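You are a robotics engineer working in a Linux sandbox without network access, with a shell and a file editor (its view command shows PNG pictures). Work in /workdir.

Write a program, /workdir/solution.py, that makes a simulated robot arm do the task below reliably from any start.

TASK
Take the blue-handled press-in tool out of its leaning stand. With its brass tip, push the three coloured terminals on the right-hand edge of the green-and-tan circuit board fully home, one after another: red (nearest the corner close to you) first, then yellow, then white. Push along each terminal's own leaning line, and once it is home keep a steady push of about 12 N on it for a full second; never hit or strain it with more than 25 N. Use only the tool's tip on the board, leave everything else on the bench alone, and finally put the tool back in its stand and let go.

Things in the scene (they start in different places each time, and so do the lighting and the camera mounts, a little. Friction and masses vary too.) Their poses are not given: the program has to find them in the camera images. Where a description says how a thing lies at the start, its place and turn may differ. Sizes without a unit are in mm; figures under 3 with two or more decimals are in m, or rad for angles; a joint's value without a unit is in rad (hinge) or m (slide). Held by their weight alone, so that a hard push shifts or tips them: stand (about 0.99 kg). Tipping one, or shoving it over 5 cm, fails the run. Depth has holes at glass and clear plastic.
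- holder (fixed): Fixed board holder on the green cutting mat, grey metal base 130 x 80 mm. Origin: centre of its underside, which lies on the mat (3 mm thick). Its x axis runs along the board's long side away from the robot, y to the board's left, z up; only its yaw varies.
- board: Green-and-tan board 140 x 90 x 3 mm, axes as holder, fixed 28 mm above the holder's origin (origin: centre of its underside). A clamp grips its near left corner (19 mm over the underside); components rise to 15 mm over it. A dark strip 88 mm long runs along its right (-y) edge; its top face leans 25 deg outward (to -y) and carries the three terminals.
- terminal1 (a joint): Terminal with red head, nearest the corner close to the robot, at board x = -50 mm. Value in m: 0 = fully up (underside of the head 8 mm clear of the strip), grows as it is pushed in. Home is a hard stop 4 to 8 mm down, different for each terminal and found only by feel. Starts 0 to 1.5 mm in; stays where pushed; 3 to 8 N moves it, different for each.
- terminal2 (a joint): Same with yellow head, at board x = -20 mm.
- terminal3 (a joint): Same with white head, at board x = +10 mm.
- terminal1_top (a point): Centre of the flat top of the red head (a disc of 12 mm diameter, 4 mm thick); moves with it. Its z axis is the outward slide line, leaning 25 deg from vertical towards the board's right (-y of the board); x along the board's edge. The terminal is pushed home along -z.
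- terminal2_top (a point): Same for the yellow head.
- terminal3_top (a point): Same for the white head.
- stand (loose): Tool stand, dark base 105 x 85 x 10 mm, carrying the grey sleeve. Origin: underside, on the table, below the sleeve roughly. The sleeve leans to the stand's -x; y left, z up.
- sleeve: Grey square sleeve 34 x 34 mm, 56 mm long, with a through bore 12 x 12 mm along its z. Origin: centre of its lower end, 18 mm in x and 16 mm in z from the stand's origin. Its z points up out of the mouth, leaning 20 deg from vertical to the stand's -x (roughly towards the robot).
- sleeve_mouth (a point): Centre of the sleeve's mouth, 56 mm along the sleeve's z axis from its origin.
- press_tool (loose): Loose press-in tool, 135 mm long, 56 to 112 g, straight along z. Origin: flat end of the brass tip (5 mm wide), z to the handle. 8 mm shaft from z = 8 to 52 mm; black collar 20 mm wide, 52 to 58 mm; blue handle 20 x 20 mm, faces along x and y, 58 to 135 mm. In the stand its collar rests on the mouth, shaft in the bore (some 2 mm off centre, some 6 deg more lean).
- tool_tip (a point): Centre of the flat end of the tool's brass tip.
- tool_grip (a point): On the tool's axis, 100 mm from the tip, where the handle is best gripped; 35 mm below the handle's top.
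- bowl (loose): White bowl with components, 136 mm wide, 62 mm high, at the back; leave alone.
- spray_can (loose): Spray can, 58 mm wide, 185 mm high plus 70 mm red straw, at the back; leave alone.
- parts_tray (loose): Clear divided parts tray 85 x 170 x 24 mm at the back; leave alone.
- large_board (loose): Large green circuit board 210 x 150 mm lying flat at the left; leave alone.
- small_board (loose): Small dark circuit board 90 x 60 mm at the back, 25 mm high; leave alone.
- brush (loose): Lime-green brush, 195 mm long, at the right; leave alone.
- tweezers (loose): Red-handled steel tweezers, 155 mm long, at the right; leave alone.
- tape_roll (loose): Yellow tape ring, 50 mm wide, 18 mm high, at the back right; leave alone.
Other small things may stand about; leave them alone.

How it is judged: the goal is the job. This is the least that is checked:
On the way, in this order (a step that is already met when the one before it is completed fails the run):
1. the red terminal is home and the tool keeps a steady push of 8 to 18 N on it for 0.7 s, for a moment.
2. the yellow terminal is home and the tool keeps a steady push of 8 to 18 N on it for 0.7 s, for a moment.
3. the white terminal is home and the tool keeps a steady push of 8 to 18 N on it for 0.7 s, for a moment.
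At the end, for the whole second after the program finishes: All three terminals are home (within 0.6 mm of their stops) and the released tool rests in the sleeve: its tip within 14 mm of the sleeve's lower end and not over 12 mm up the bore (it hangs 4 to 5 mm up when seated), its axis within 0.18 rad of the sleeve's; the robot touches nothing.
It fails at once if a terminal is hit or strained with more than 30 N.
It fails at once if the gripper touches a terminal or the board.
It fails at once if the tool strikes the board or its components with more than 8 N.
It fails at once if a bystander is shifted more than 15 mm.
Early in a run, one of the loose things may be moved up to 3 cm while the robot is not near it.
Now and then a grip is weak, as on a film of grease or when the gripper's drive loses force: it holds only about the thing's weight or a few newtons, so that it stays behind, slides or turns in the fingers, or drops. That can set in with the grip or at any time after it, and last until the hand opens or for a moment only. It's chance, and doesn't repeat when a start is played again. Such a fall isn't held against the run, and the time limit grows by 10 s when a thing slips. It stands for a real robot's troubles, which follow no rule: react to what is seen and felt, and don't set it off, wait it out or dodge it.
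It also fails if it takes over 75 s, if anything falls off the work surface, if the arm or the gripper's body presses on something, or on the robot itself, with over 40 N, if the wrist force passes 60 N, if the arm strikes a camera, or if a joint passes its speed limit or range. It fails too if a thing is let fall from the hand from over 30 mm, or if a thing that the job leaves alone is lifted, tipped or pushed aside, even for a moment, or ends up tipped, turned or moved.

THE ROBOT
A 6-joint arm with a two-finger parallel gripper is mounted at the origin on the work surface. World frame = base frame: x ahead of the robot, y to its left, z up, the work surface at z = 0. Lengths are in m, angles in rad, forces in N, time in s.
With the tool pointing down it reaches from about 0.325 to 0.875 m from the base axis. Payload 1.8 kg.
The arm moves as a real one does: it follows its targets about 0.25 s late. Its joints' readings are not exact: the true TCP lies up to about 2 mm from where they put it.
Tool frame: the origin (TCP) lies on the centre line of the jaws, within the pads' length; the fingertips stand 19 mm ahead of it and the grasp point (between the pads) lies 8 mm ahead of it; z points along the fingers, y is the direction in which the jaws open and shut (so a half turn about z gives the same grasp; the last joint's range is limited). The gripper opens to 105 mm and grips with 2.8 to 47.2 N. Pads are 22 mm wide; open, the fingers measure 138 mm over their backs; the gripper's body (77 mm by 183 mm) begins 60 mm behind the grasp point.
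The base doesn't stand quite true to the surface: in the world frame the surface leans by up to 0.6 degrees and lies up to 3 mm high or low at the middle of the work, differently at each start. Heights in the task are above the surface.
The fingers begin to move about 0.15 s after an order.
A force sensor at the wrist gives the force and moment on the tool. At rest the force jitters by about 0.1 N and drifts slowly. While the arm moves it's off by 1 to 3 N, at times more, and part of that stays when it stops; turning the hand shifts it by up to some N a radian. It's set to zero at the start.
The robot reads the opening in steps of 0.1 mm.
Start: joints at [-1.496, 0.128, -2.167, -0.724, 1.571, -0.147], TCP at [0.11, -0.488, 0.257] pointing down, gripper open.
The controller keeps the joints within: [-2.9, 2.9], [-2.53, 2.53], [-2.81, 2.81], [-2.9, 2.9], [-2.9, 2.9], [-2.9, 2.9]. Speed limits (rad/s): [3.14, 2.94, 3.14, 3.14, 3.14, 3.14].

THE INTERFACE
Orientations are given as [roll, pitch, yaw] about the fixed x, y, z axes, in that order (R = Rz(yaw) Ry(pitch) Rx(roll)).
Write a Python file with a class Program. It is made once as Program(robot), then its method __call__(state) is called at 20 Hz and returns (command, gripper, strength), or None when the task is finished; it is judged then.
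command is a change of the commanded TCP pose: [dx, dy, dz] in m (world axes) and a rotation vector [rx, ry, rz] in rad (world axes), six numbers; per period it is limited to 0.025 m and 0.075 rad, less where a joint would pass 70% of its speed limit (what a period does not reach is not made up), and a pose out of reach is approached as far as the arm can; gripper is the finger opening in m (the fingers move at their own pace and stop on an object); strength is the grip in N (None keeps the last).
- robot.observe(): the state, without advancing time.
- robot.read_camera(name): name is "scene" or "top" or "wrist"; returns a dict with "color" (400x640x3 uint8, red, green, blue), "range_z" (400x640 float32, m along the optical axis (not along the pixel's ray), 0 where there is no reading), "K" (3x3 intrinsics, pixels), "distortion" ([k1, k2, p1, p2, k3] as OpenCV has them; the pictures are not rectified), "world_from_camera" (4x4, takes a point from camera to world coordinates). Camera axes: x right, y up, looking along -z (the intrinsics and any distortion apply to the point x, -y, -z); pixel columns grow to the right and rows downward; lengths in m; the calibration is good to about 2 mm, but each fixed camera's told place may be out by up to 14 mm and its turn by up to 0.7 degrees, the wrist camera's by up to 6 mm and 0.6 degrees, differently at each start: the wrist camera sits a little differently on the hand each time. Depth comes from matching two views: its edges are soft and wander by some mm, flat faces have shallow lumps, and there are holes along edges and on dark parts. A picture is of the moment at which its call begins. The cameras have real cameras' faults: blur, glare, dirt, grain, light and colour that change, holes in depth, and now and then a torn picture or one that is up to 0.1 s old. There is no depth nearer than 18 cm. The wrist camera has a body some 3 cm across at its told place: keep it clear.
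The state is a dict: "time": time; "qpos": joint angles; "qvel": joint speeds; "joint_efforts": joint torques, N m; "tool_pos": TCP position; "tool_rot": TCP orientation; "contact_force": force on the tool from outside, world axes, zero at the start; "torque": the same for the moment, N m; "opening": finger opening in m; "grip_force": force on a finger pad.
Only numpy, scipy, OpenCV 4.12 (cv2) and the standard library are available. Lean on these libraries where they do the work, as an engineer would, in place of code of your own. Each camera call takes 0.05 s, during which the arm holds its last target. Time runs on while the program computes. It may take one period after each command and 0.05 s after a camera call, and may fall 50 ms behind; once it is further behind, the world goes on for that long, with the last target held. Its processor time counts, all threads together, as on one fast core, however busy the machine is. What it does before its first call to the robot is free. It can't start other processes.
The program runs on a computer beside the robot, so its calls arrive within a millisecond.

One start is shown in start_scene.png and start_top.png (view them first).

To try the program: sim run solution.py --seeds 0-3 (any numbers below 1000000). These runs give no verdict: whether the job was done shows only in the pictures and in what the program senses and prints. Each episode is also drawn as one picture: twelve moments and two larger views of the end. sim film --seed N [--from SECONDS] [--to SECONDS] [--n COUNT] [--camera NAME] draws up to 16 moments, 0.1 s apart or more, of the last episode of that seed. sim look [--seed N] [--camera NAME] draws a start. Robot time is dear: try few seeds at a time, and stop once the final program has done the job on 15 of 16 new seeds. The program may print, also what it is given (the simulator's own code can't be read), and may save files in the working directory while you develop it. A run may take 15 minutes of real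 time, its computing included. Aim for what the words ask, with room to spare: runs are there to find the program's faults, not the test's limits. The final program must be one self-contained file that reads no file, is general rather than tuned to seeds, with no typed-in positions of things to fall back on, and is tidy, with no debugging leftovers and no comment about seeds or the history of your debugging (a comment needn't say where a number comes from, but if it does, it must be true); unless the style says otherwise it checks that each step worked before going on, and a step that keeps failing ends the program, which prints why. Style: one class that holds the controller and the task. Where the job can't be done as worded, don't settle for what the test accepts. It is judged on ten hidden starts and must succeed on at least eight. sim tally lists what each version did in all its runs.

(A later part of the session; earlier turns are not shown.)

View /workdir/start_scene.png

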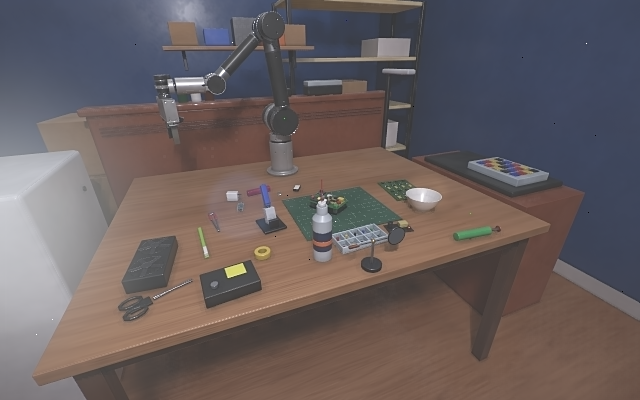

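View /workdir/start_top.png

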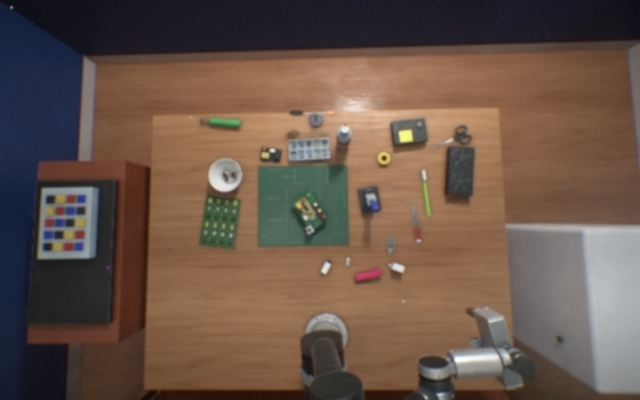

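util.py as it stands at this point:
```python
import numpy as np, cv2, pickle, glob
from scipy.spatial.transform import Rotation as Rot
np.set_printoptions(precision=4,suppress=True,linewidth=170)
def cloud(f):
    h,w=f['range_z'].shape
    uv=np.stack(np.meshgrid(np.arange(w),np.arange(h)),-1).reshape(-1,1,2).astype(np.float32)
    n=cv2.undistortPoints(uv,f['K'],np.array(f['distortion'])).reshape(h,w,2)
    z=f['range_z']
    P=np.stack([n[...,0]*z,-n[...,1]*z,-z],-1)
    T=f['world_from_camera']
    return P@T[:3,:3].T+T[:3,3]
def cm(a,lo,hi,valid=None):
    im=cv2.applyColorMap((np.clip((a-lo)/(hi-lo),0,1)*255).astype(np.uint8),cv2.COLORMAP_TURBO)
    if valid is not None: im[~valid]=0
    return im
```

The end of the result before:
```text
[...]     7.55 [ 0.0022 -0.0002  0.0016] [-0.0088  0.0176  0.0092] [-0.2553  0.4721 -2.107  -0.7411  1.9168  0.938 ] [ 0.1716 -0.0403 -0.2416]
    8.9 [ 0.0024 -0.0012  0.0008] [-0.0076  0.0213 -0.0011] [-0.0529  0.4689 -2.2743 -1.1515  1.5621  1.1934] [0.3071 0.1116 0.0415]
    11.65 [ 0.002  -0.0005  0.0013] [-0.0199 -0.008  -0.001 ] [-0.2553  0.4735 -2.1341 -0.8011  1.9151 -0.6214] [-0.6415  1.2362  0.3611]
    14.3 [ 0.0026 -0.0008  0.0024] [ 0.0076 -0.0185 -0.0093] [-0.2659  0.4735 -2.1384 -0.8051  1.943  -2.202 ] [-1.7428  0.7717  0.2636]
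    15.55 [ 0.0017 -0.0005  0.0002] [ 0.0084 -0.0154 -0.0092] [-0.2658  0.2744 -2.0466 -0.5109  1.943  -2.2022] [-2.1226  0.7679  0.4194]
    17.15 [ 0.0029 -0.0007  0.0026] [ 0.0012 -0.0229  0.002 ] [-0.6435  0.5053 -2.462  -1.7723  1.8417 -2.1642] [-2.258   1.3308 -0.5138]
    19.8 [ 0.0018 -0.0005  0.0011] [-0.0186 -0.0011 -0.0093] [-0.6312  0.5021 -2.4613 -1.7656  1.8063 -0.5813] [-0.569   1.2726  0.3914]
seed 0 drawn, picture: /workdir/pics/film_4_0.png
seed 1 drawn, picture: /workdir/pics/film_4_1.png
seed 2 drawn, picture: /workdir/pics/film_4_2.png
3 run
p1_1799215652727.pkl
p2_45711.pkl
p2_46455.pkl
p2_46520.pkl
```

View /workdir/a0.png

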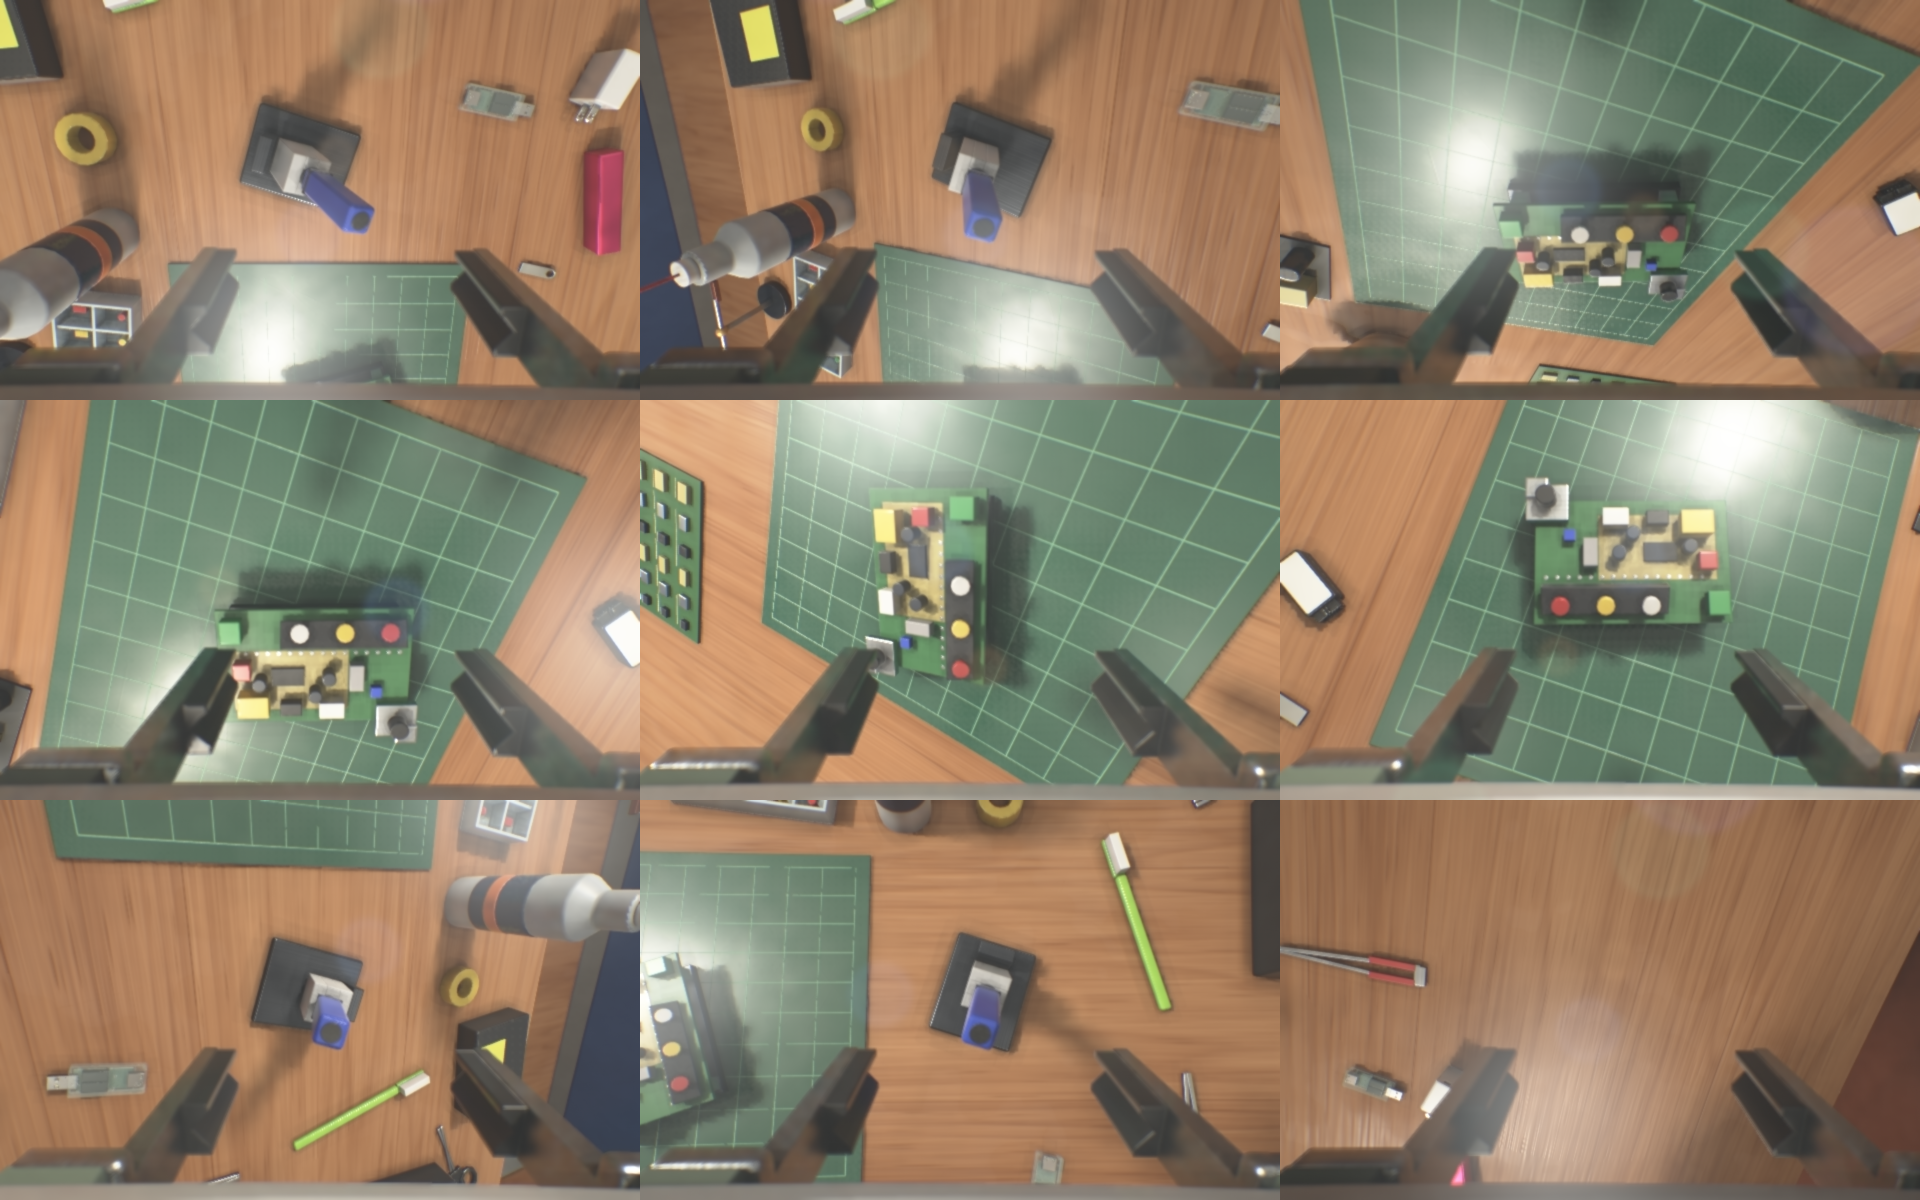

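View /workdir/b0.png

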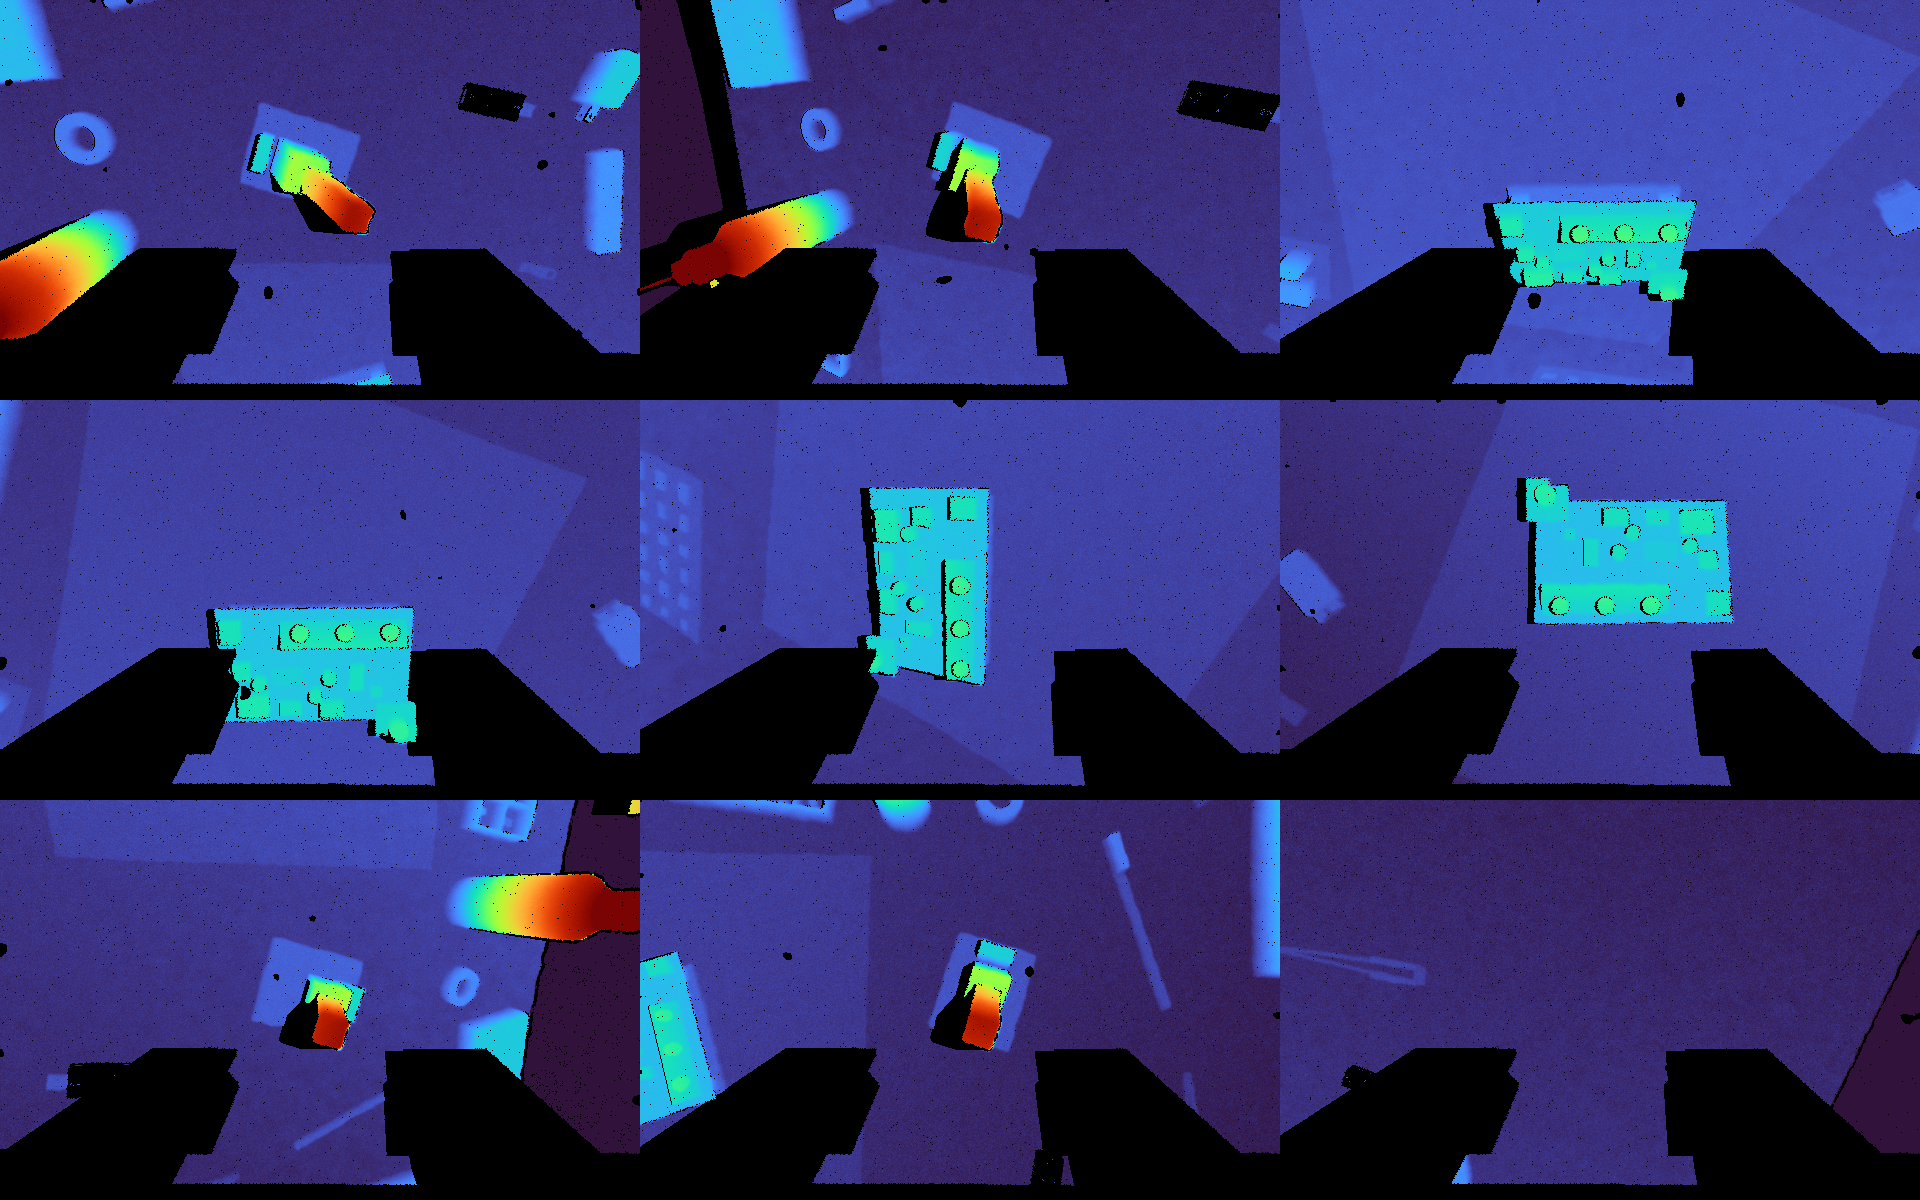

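```bash
cd /workdir; cat > kin.py <<'E'
from util import *
from scipy.optimize import least_squares
Q=[];P=[];R=[]
for fn in sorted(glob.glob('data/p2*')):
    d=pickle.load(open(fn,'rb'))
    for f in d['views'][::6]:
        st=f['st'];T=np.eye(4);T[:3,:3]=Rot.from_euler('xyz',st['tool_rot']).as_matrix();T[:3,3]=st['tool_pos']
        M=np.linalg.inv(T)@f['world_from_camera'];print(M[:3,3],Rot.from_matrix(M[:3,:3]).as_rotvec(),f['K'][0],f['K'][1,2],f['distortion'])
    for st,_,_ in d['log'][::4]:
        Q.append(st['qpos']);P.append(st['tool_pos']);R.append(Rot.from_euler('xyz',st['tool_rot']).as_matrix())
Q=np.array(Q);P=np.array(P);R=np.array(R)
r=lambda a,t:Rot.from_euler(a,t).as_matrix()
import itertools
for s5 in (1,-1):
  for ax in 'xz':
    R1=r('z',Q[:,0]);R2=R1@r('y',Q[:,1]);R3=R2@r('y',-Q[:,2]);R4=R3@r('y',Q[:,3]-np.pi/2);R5=R4@r(ax,s5*(Q[:,4]-np.pi/2));R6=R5@r('z',-Q[:,5])@r('x',np.pi)
    e=Rot.from_matrix(R6@R.transpose(0,2,1)).magnitude().max();print(s5,ax,e)
    if e<.03:
        A=np.concatenate([R1,R2[...,[0,2]],R3[...,[0,2]],R4[...,[0,2]],R5[...,1:]],2).reshape(-1,11)
        c=np.linalg.lstsq(A,P.ravel(),rcond=None)[0];print(c,abs(A@c-P.ravel()).max())
rows=[]
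for fn in sorted(glob.glob('data/p2*')):
    d=pickle.load(open(fn,'rb'));v=d['views'][::2]
    rows.append(np.hstack([cv2.resize(v[i]['color'][80:280,220:420,::-1],None,fx=2.4,fy=2.4,interpolation=cv2.INTER_CUBIC) for i in (0,7,3,5)]))
cv2.imwrite('a.png',np.vstack(rows))
E
python3 kin.py
```

View /workdir/a.png

View /workdir/pics/film_4_1.png

```text
[ 0.0795 -0.0107 -0.1347] [2.0625 2.0614 0.3071] [352.4444   0.     319.1667] 194.38888888888889 [0.0232 0.     0.     0.     0.    ]
[ 0.0795 -0.0107 -0.1347] [2.0624 2.0614 0.3071] [352.4444   0.     319.1667] 194.38888888888889 [0.0232 0.     0.     0.     0.    ]
[ 0.0795 -0.0107 -0.1347] [2.0625 2.0613 0.3071] [352.4444   0.     319.1667] 194.38888888888889 [0.0232 0.     0.     0.     0.    ]
[ 0.0795 -0.0107 -0.1347] [2.0624 2.0614 0.3071] [352.4444   0.     319.1667] 194.38888888888889 [0.0232 0.     0.     0.     0.    ]
[ 0.0795 -0.0108 -0.1347] [2.0625 2.0614 0.3071] [352.4444   0.     319.1667] 194.38888888888889 [0.0232 0.     0.     0.     0.    ]
[ 0.0795 -0.0107 -0.1347] [2.0624 2.0614 0.3071] [352.4444   0.     319.1667] 194.38888888888889 [0.0232 0.     0.     0.     0.    ]
[ 0.0795 -0.0107 -0.1347] [2.0624 2.0614 0.3071] [352.4444   0.     319.1667] 194.38888888888889 [0.0232 0.     0.     0.     0.    ]
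[ 0.0795 -0.0107 -0.1347] [2.0625 2.0614 0.3071] [352.4444   0.     319.1667] 194.38888888888889 [0.0232 0.     0.     0.     0.    ]
[ 0.0795 -0.0107 -0.1347] [2.0624 2.0614 0.307 ] [352.4444   0.     319.1667] 194.38888888888889 [0.0232 0.     0.     0.     0.    ]
1 x 1.123033305091651e-15
[-0.      0.0731  0.277  -0.      0.3937 -0.      0.3212  0.2038  0.     -0.     -0.1972] 3.608224830031759e-16
1 z 0.5249087312588868
-1 x 0.7444953527250767
-1 z 0.5249087312588866
```

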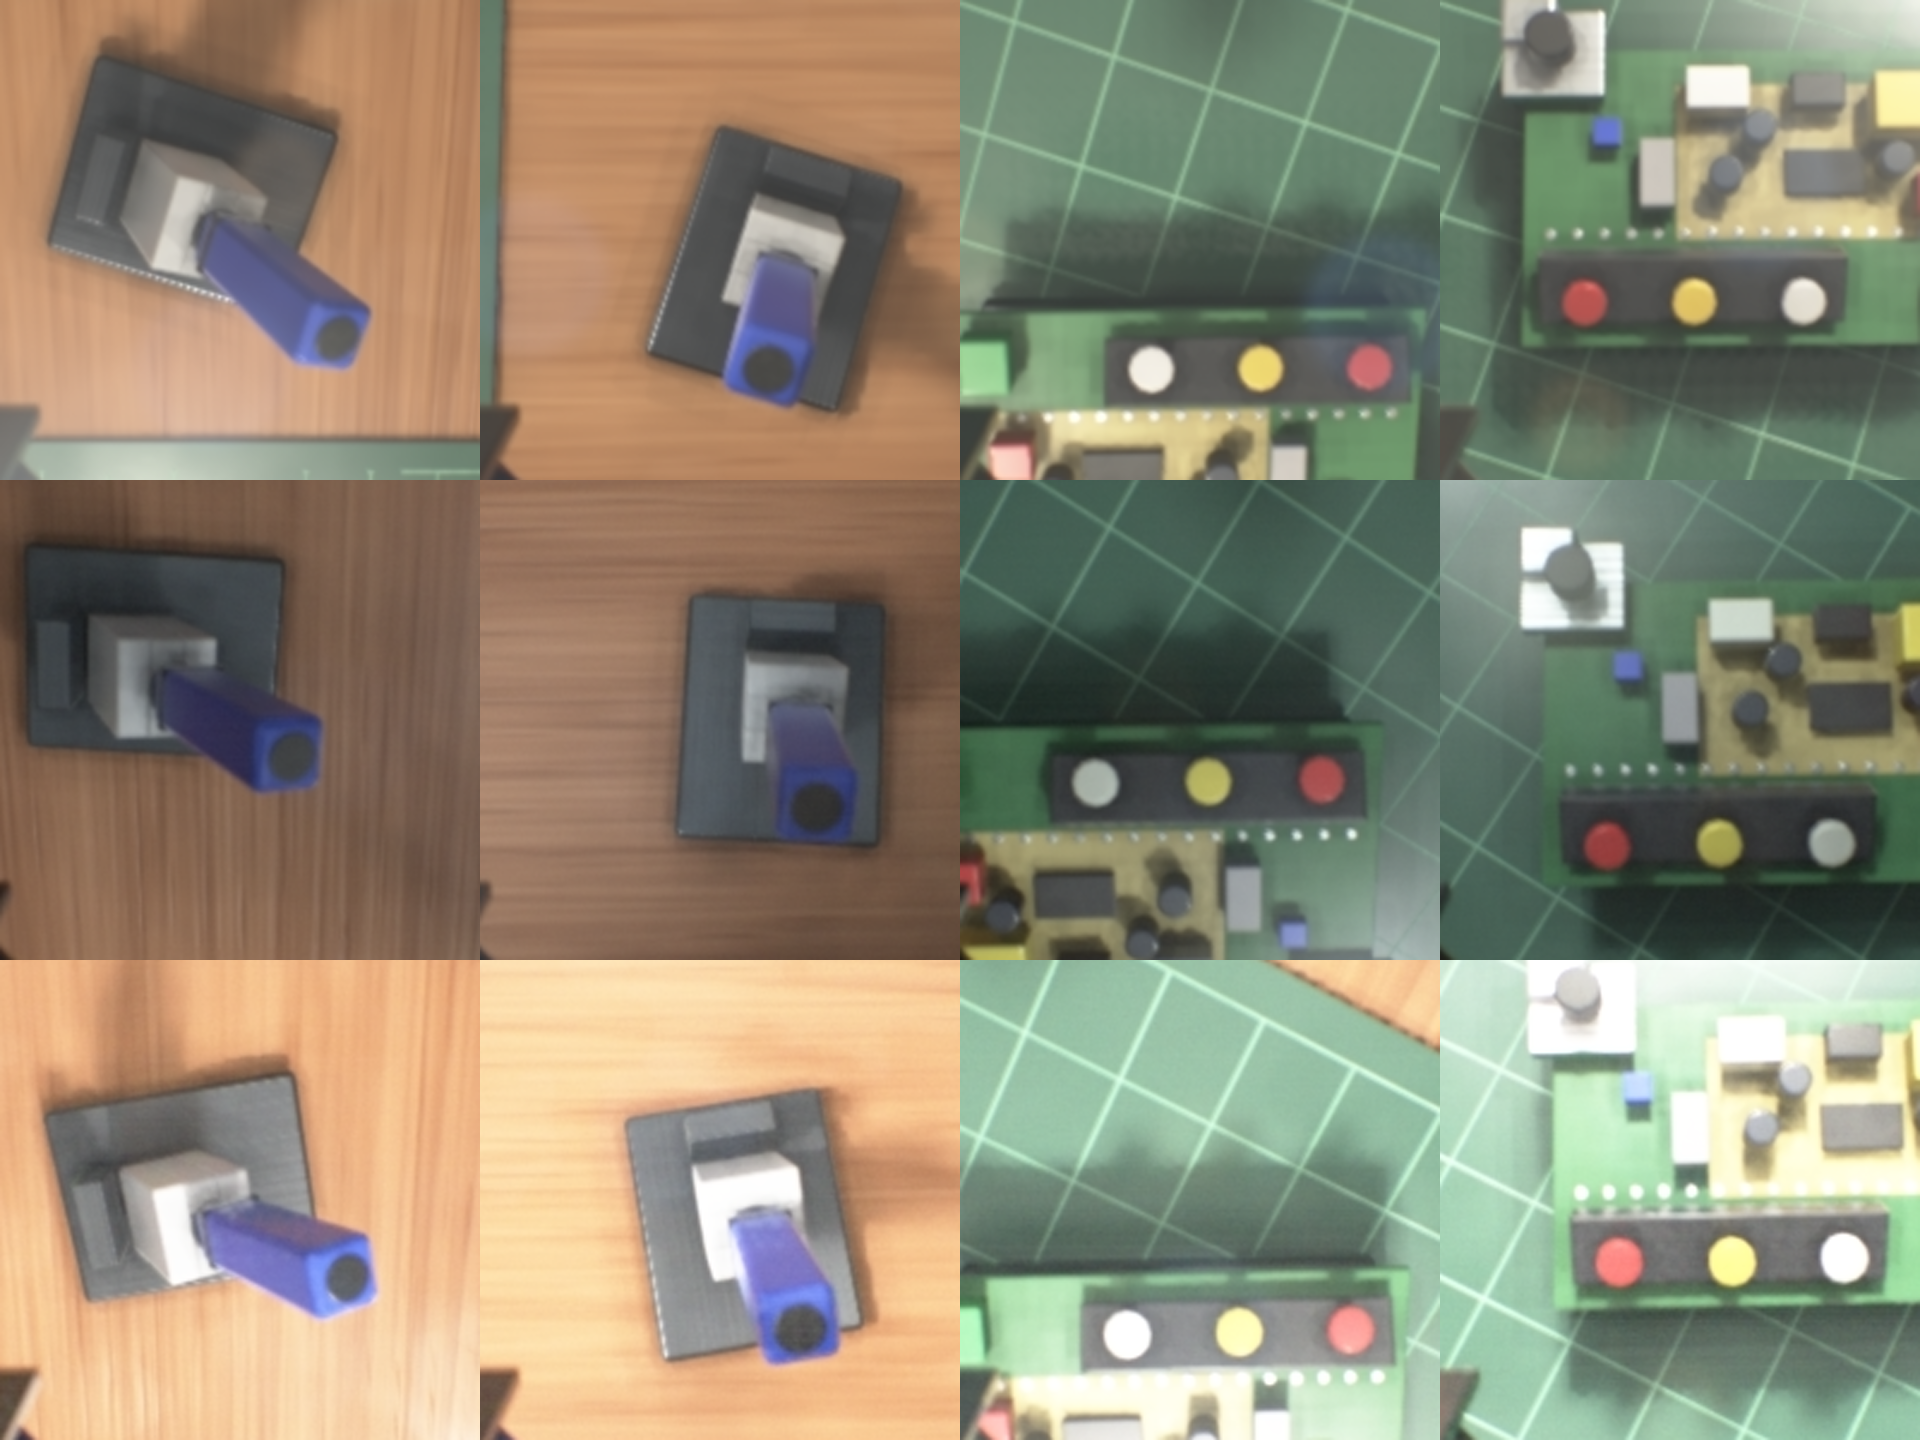

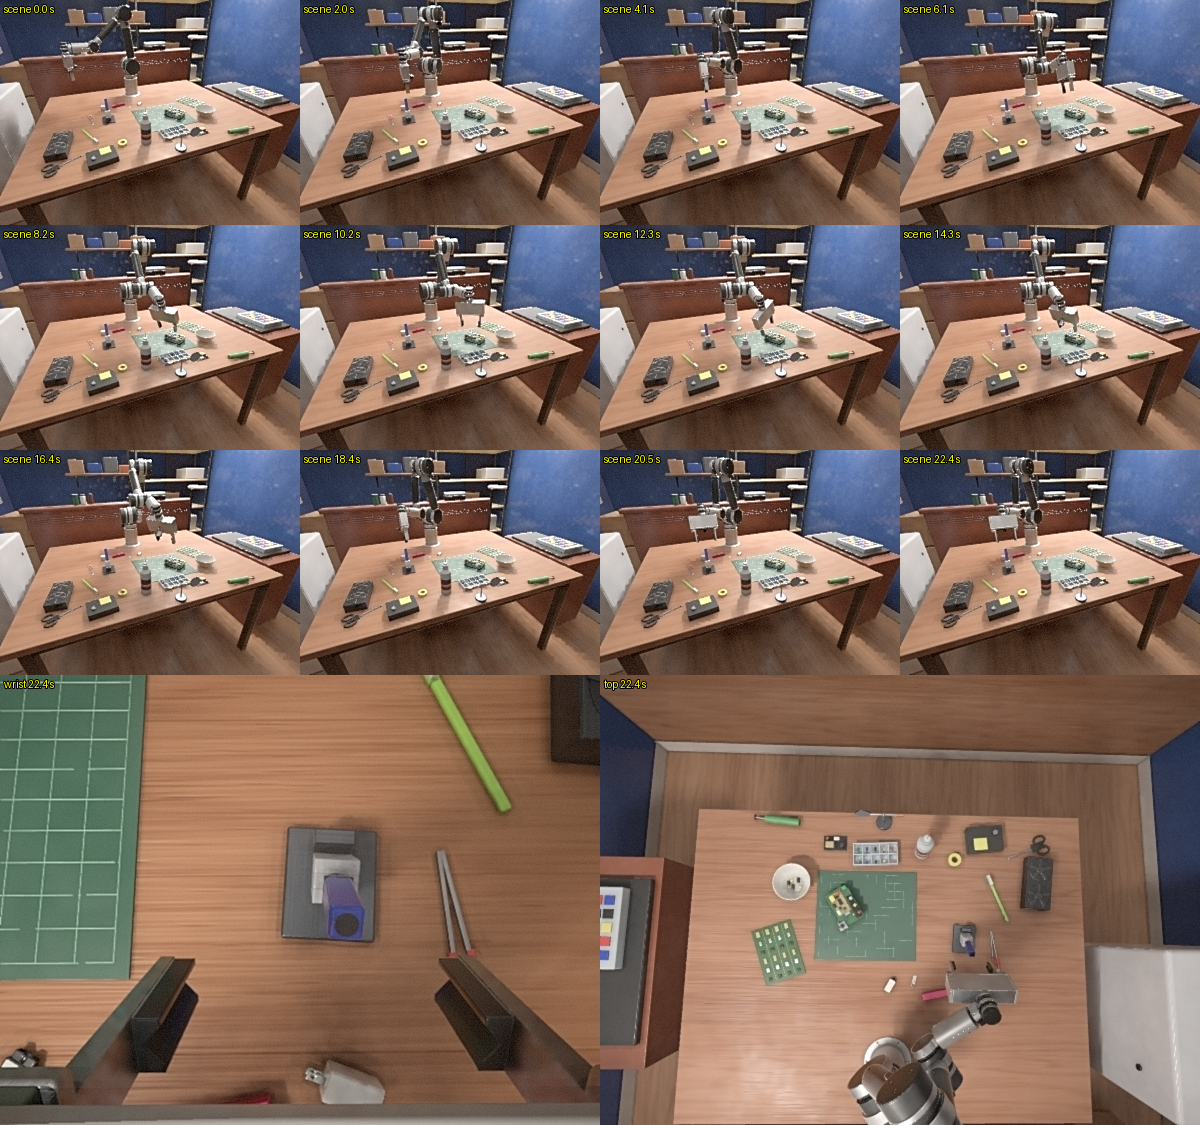

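```bash
cd /workdir; cat > proto.py <<'E'
from util import *
from scipy.optimize import least_squares
import itertools,time
def pose(p,R):
    T=np.eye(4);T[:3,:3]=R;T[:3,3]=p;return T
def hand(st): return pose(st['tool_pos'],Rot.from_euler('xyz',st['tool_rot']).as_matrix())
def app(T,P): return P@T[:3,:3].T+T[:3,3]
inv=np.linalg.inv
def plane(P):
    A=np.c_[P[:,:2],np.ones(len(P))];z=P[:,2];k=abs(z-np.median(z))<.012
    for t in (.005,.003,.002,.0015,.0015):
        c=np.linalg.lstsq(A[k],z[k],rcond=None)[0];k=abs(A@c-z)<t
    return c,(A@c-z)[k].std(),k.mean()
def terms(f):
    P=cloud(f);z=f['range_z'];hi=(z>0)&(P[...,2]>.035)&(P[...,2]<.07)
    red=f['color'][...,0].astype(np.float32)
    r=.006*f['K'][0,0]/.235
    n=int(r*1.6)+1;d=np.hypot(*np.mgrid[-n:n+1,-n:n+1]);disc=d<r*.8;ring=(d>1.2*r)&(d<1.55*r)
    s=cv2.filter2D(np.log(red+10),-1,(disc/disc.sum()-ring/ring.sum()).astype(np.float32))
    pk=np.argwhere((s==cv2.dilate(s,np.ones((n,n))))&(s>.15)&(cv2.blur(hi.astype(np.float32),(7,7))>.4))
    C=[]
    for v,u in pk:
        if min(v,u)<n or v+n>=400 or u+n>=640: continue
        w=np.s_[v-n:v+n+1,u-n:u+n+1]
        m=(red[w]>(np.median(red[w][disc])+np.median(red[w][ring]))/2)&(d<1.4*r)
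        cv_,cu=np.argwhere(m).mean(0)+[v-n,u-n]
        zz=np.median(z[w][disc&hi[w]])
        x,y=cv2.undistortPoints(np.array([[[cu,cv_]]]),f['K'],np.array(f['distortion']))[0,0]
        C.append((app(f['world_from_camera'],np.array([x,-y,-1])*zz),np.median(f['color'][w][disc],0)))
    best=None
    for a,b,c in itertools.permutations(C,3):
        e=abs(np.linalg.norm(a[0]-c[0])-.06)+np.linalg.norm((a[0]+c[0])/2-b[0])
        if e<.006 and a[1][1]/a[1][0]<c[1][1]/c[1][0]-.15 and (best is None or e<best[0]): best=(e,np.array([a[0],b[0],c[0]]),len(C))
    return best
def box(P,c,h):
    q=abs(P-c)-h
    return np.linalg.norm(np.maximum(q,0),axis=1)+np.minimum(q.max(1),0)
if __name__=='__main__':
  rows=[]
  for fn in sorted(glob.glob('data/p2*')):
    d=pickle.load(open(fn,'rb'));v=d['views']
    L=[];H=[]
    for f in v[4:12]:
        t=terms(f);print(t[1].mean(0),np.linalg.norm(t[1][0]-t[1][2]).round(4),round(t[0],4),t[2],plane(cloud(f)[f['range_z']>0][::20]))
        H.append(hand(f['st']));L.append(app(inv(H[-1]),t[1]))
    def res(x):
        E=pose(x[:3],Rot.from_rotvec(x[3:]).as_matrix());W=np.array([app(h@E,l) for h,l in zip(H,L)])
        return np.r_[(W-W.mean(0)).ravel(),x[3:]*.03]
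    s=least_squares(res,np.zeros(6));print('HE',s.x,abs(s.fun).max(),s.fun.std())
    E=pose(s.x[:3],Rot.from_rotvec(s.x[3:]).as_matrix())
    print(app(H[0]@E,L[0]))
    row=[]
    for i in (0,2,12,14):
        f=v[i];h=hand(f['st']);P=app(h@E@inv(h),cloud(f));ok=f['range_z']>0
        c=plane(P[ok][::20])[0]
        col=f['color'].astype(int);blue=ok&(col[...,2]>1.3*col[...,0])&(col[...,2]>1.3*col[...,1])&(P[...,2]>.07)
        B=P[blue];cen=np.median(B,0);B=B[np.linalg.norm(B-cen,axis=1)<.07]
        Q=P[ok&~blue];Q=Q[np.linalg.norm(Q[:,:2]-cen[:2]-[.03,0],axis=1)<.08];hh=Q[:,2]-Q[:,:2]@c[:2]-c[2]
        S=Q[(hh>.04)&(hh<.076)];Bs=Q[(hh>.007)&(hh<.013)]
        rect=cv2.minAreaRect((Bs[:,:2]*1000).astype(np.float32))
        def T(x): return pose(x[:3],Rot.from_euler('yz',[-np.radians(20),x[3]]).as_matrix())
        t0=time.time()
        s=least_squares(lambda x:box(app(inv(T(x)),S),[0,0,-.028],[.017,.017,.028]),np.r_[S.mean(0)[:2],.069,np.radians((rect[2]+45)%90-45)],loss='cauchy',f_scale=.001,x_scale=[.001]*3+[.03])
        M=T(s.x)
        def T2(x): return M@pose(x[:3],Rot.from_rotvec(x[3:]).as_matrix())
        A=P[ok];l=app(inv(M),A);A=A[(l[:,2]>.01)&(l[:,2]<.1)&(np.hypot(l[:,0],l[:,1])<.035)][::2]
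        s2=least_squares(lambda x:box(app(inv(T2(x)),A),[0,0,.0445],[.01,.01,.0385]),np.r_[-.002,0,0,0,-.1,0],loss='soft_l1',f_scale=.0007,x_scale=[.001]*3+[.03]*3)
        print(i,s.x,round(s.x[2]-s.x[:2]@c[:2]-c[2],4),np.median(abs(s.fun)).round(5),np.round(np.r_[rect[0],rect[1],np.radians((rect[2]+45)%90-45)],3),'\n    handle',s2.x,np.median(abs(s2.fun)).round(5),app(T2(s2.x),np.array([0,0,.048])),round(time.time()-t0,2))
        im=np.zeros((450,480,3),np.uint8);k=(np.hypot(l[:,0],l[:,1])<.06)
        for p,cc in zip(l[k],f['color'][ok][k]):
            u,w=int(130+p[0]*2500),int(240-p[2]*2500)
            if 0<=w<450 and 0<=u<480: im[w,u]=cc[::-1]
            u=int(360+p[1]*2500)
            if 0<=w<450 and 0<=u<480 and p[2]>-.04: im[w,u]=cc[::-1]
        row.append(im)
    rows.append(np.hstack(row))
  cv2.imwrite('a.png',np.vstack(rows))
E
python3 proto.py
```

View /workdir/a.png

```text
[0.4937 0.0537 0.0545] 0.0597 0.0006 19 (array([0.0021, 0.0038, 0.0021]), np.float64(0.0007161367322463234), np.float64(0.7053291536050157))
[0.4937 0.0538 0.0545] 0.0599 0.0005 17 (array([0.0024, 0.0038, 0.002 ]), np.float64(0.0007177559057260352), np.float64(0.7040032349373231))
[0.4936 0.0539 0.0516] 0.0599 0.0004 15 (array([ 0.0021,  0.0101, -0.0008]), np.float64(0.0007869731794137405), np.float64(0.6409212746947285))
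[0.4935 0.0539 0.0516] 0.0599 0.0003 15 (array([ 0.0018,  0.01  , -0.0007]), np.float64(0.0007782681917911167), np.float64(0.6418636995827538))
[0.4931 0.0465 0.0512] 0.0598 0.0005 13 (array([ 0.0086,  0.0038, -0.004 ]), np.float64(0.0007643042404424455), np.float64(0.6595658758202928))
[0.493  0.0465 0.0511] 0.0597 0.0006 13 (array([ 0.0086,  0.0037, -0.004 ]), np.float64(0.0007683634490674282), np.float64(0.6650838553243079))
[0.5003 0.046  0.0501] 0.0598 0.0006 14 (array([ 0.0138,  0.0117, -0.0086]), np.float64(0.0007592379483543073), np.float64(0.6686794694119976))
[0.5003 0.046  0.05  ] 0.0598 0.0006 15 (array([ 0.0138,  0.0119, -0.0085]), np.float64(0.000758325940176329), np.float64(0.6688754821481555))
HE [ 0.0054 -0.0017 -0.0006  0.0043 -0.0032 -0.0057] 0.0005080165033555656 0.0002148466330867011
[[0.4689 0.0394 0.0525]
 [0.4973 0.0497 0.0528]
 [0.5251 0.0596 0.0532]]
0 [ 0.554  -0.2181  0.0702 -0.3194] 0.0725 0.00158 [ 539.216 -213.438   83.625  133.891   -0.301] 
    handle [-0.015  -0.0003  0.0015  0.015  -0.1086  0.0099] 0.00037 [ 0.5197 -0.2079  0.1096] 0.05
2 [ 0.5529 -0.218   0.07   -0.3568] 0.0721 0.00083 [ 557.256 -202.811  116.87   104.254   -0.302] 
    handle [-0.014  -0.0008  0.0014  0.0323 -0.1037  0.0402] 0.00039 [ 0.5196 -0.2082  0.1096] 0.05
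12 [ 0.5426 -0.2156  0.0664 -0.2815] 0.0686 0.0006 [ 556.109 -219.935   85.488  113.274   -0.311] 
    handle [-0.0022  0.0001  0.0013  0.0043 -0.1069 -0.0489] 0.00041 [ 0.5199 -0.209   0.1099] 0.03
14 [ 0.5555 -0.2201  0.071  -0.2881] 0.073 0.00106 [ 550.131 -216.983   84.513  110.331   -0.3  ] 
    handle [-0.0175  0.0009  0.0014  0.0071 -0.1041 -0.0372] 0.00042 [ 0.5193 -0.2087  0.1095] 0.05
[0.5672 0.1347 0.0549] 0.06 0.001 23 (array([-0.0036, -0.0008,  0.0055]), np.float64(0.0007425362477577362), np.float64(0.6690162744894786))
[0.5672 0.1346 0.0549] 0.0601 0.001 22 (array([-0.0036, -0.0007,  0.0055]), np.float64(0.0007396273850876379), np.float64(0.6658006858568014))
[0.5667 0.1353 0.0526] 0.06 0.0007 13 (array([-0.0098,  0.0005,  0.007 ]), np.float64(0.0007758003695142045), np.float64(0.651745838408445))
[0.5667 0.1354 0.0526] 0.06 0.0008 13 (array([-0.0098,  0.0007,  0.007 ]), np.float64(0.0007722631558298695), np.float64(0.6529680365296804))
[0.5614 0.1311 0.0546] 0.0601 0.0009 31 (array([-0.0089, -0.0011,  0.0087]), np.float64(0.0007504689214505352), np.float64(0.652934478832419))
[0.5614 0.1311 0.0546] 0.06 0.0008 30 (array([-0.0088, -0.001 ,  0.0087]), np.float64(0.0007511199020449048), np.float64(0.6530422185430463))
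[0.5642 0.1259 0.0517] 0.0598 0.001 18 (array([-0.0051, -0.0072,  0.0043]), np.float64(0.0008260193213631801), np.float64(0.5455645161290322))
[0.5642 0.1259 0.0517] 0.0598 0.0009 20 (array([-0.0053, -0.0073,  0.0044]), np.float64(0.0008221561679819634), np.float64(0.5397784491440081))
HE [ 0.0028  0.0034  0.001  -0.0013  0.007   0.0063] 0.0006086459164103275 0.00022848712491548934
[[0.5403 0.1143 0.053 ]
 [0.5655 0.131  0.0521]
 [0.591  0.1465 0.0529]]
0 [ 0.4498 -0.2815  0.0733 -0.1663] 0.0732 0.00141 [ 437.285 -273.382   99.459  126.628   -0.066] 
    handle [-0.0156 -0.001   0.0018  0.041  -0.1047  0.1064] 0.00036 [ 0.4136 -0.2787  0.1128] 0.05
2 [ 0.4502 -0.2814  0.0735 -0.1884] 0.073 0.00132 [ 450.541 -269.972  108.023  110.701   -0.069] 
    handle [-0.0165 -0.0025  0.0018  0.0344 -0.1047  0.1215] 0.00036 [ 0.413  -0.2788  0.1127] 0.05
12 [ 0.447  -0.2811  0.0723 -0.0081] 0.0723 0.00152 [ 453.338 -283.678   90.158  118.877   -0.064] 
    handle [-0.0129  0.0012  0.0016 -0.0096 -0.0939 -0.0177] 0.00039 [ 0.4138 -0.2792  0.1128] 0.05
14 [ 0.4517 -0.2813  0.0742 -0.0136] 0.0733 0.0009 [ 449.237 -281.07    84.496  106.319   -0.07 ] 
    handle [-0.0177  0.0006  0.0018 -0.0175 -0.1077 -0.0257] 0.00034 [ 0.4133 -0.2793  0.1128] 0.04
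[ 0.5013 -0.007   0.0596] 0.06 0.0014 22 (array([0.0148, 0.0196, 0.0003]), np.float64(0.0007823444690524436), np.float64(0.6660253164556962))
[ 0.5013 -0.0071  0.0596] 0.0599 0.0012 22 (array([0.0148, 0.0198, 0.0003]), np.float64(0.0007683621671892297), np.float64(0.6686564144071226))
[ 0.5008 -0.0062  0.0569] 0.06 0.0009 24 (array([0.0107, 0.0227, 0.0005]), np.float64(0.0007707339326386836), np.float64(0.6498159020798089))
[0.5242 0.0347 0.0392] 0.0599 0.0022 22 (array([0.0104, 0.0228, 0.0006]), np.float64(0.0007790416775690192), np.float64(0.6468534955619827))
[0.5244 0.0271 0.0381] 0.061 0.0054 24 (array([0.006 , 0.0208, 0.0025]), np.float64(0.0007801788692113224), np.float64(0.6241105915836552))
[ 0.5022 -0.0131  0.0564] 0.0601 0.0014 23 (array([0.0063, 0.0208, 0.0024]), np.float64(0.0007762218535563376), np.float64(0.6254623921085081))
[ 0.5078 -0.012   0.0556] 0.0598 0.0015 31 (array([0.0034, 0.0083, 0.0026]), np.float64(0.0007646388570829752), np.float64(0.6695402298850575))
[ 0.5078 -0.012   0.0554] 0.0598 0.0015 32 (array([0.0035, 0.0084, 0.0026]), np.float64(0.0007767868146013609), np.float64(0.6727668414284301))
HE [ 0.0131  0.0087  0.0431  0.1158 -0.1419 -0.4149] 0.05888751577581996 0.01347259318909414
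[[ 0.4665 -0.0182  0.0128]
 [ 0.487   0.0015  0.0229]
 [ 0.5063  0.0227  0.0312]]
0 [ 0.5795 -0.2539  0.0625  0.338 ] 0.0922 0.00391 [ 575.217 -245.989   68.788  134.258   -0.262] 
    handle [-0.0099 -0.0128 -0.0035 -0.0789 -0.2659  0.1532] 0.00027 [ 0.5489 -0.2753  0.0948] 0.06
2 [ 0.5966 -0.266   0.0595  0.2994] 0.0925 0.00291 [ 592.172 -262.725   94.894  102.274    0.601] 
    handle [-0.0126 -0.0014 -0.0164  0.0724 -0.3618  0.2975] 0.00032 [ 0.5637 -0.2838  0.0763] 0.05
12 [ 0.5658 -0.2757  0.0569  0.1818] 0.0975 0.00316 [ 594.291 -315.768  113.832   88.356    0.42 ] 
    handle [-0.004  -0.0002  0.0052  0.0703  0.0953 -0.1316] 0.00283 [ 0.5491 -0.2827  0.1067] 0.08
14 [ 0.593  -0.2736  0.048   0.7493] 0.0922 0.00212 [ 569.312 -287.766  113.247   84.379    0.596] 
    handle [-0.0042 -0.0014 -0.0064 -0.0758 -0.1928 -0.2067] 0.00189 [ 0.5718 -0.289   0.0818] 0.17
```

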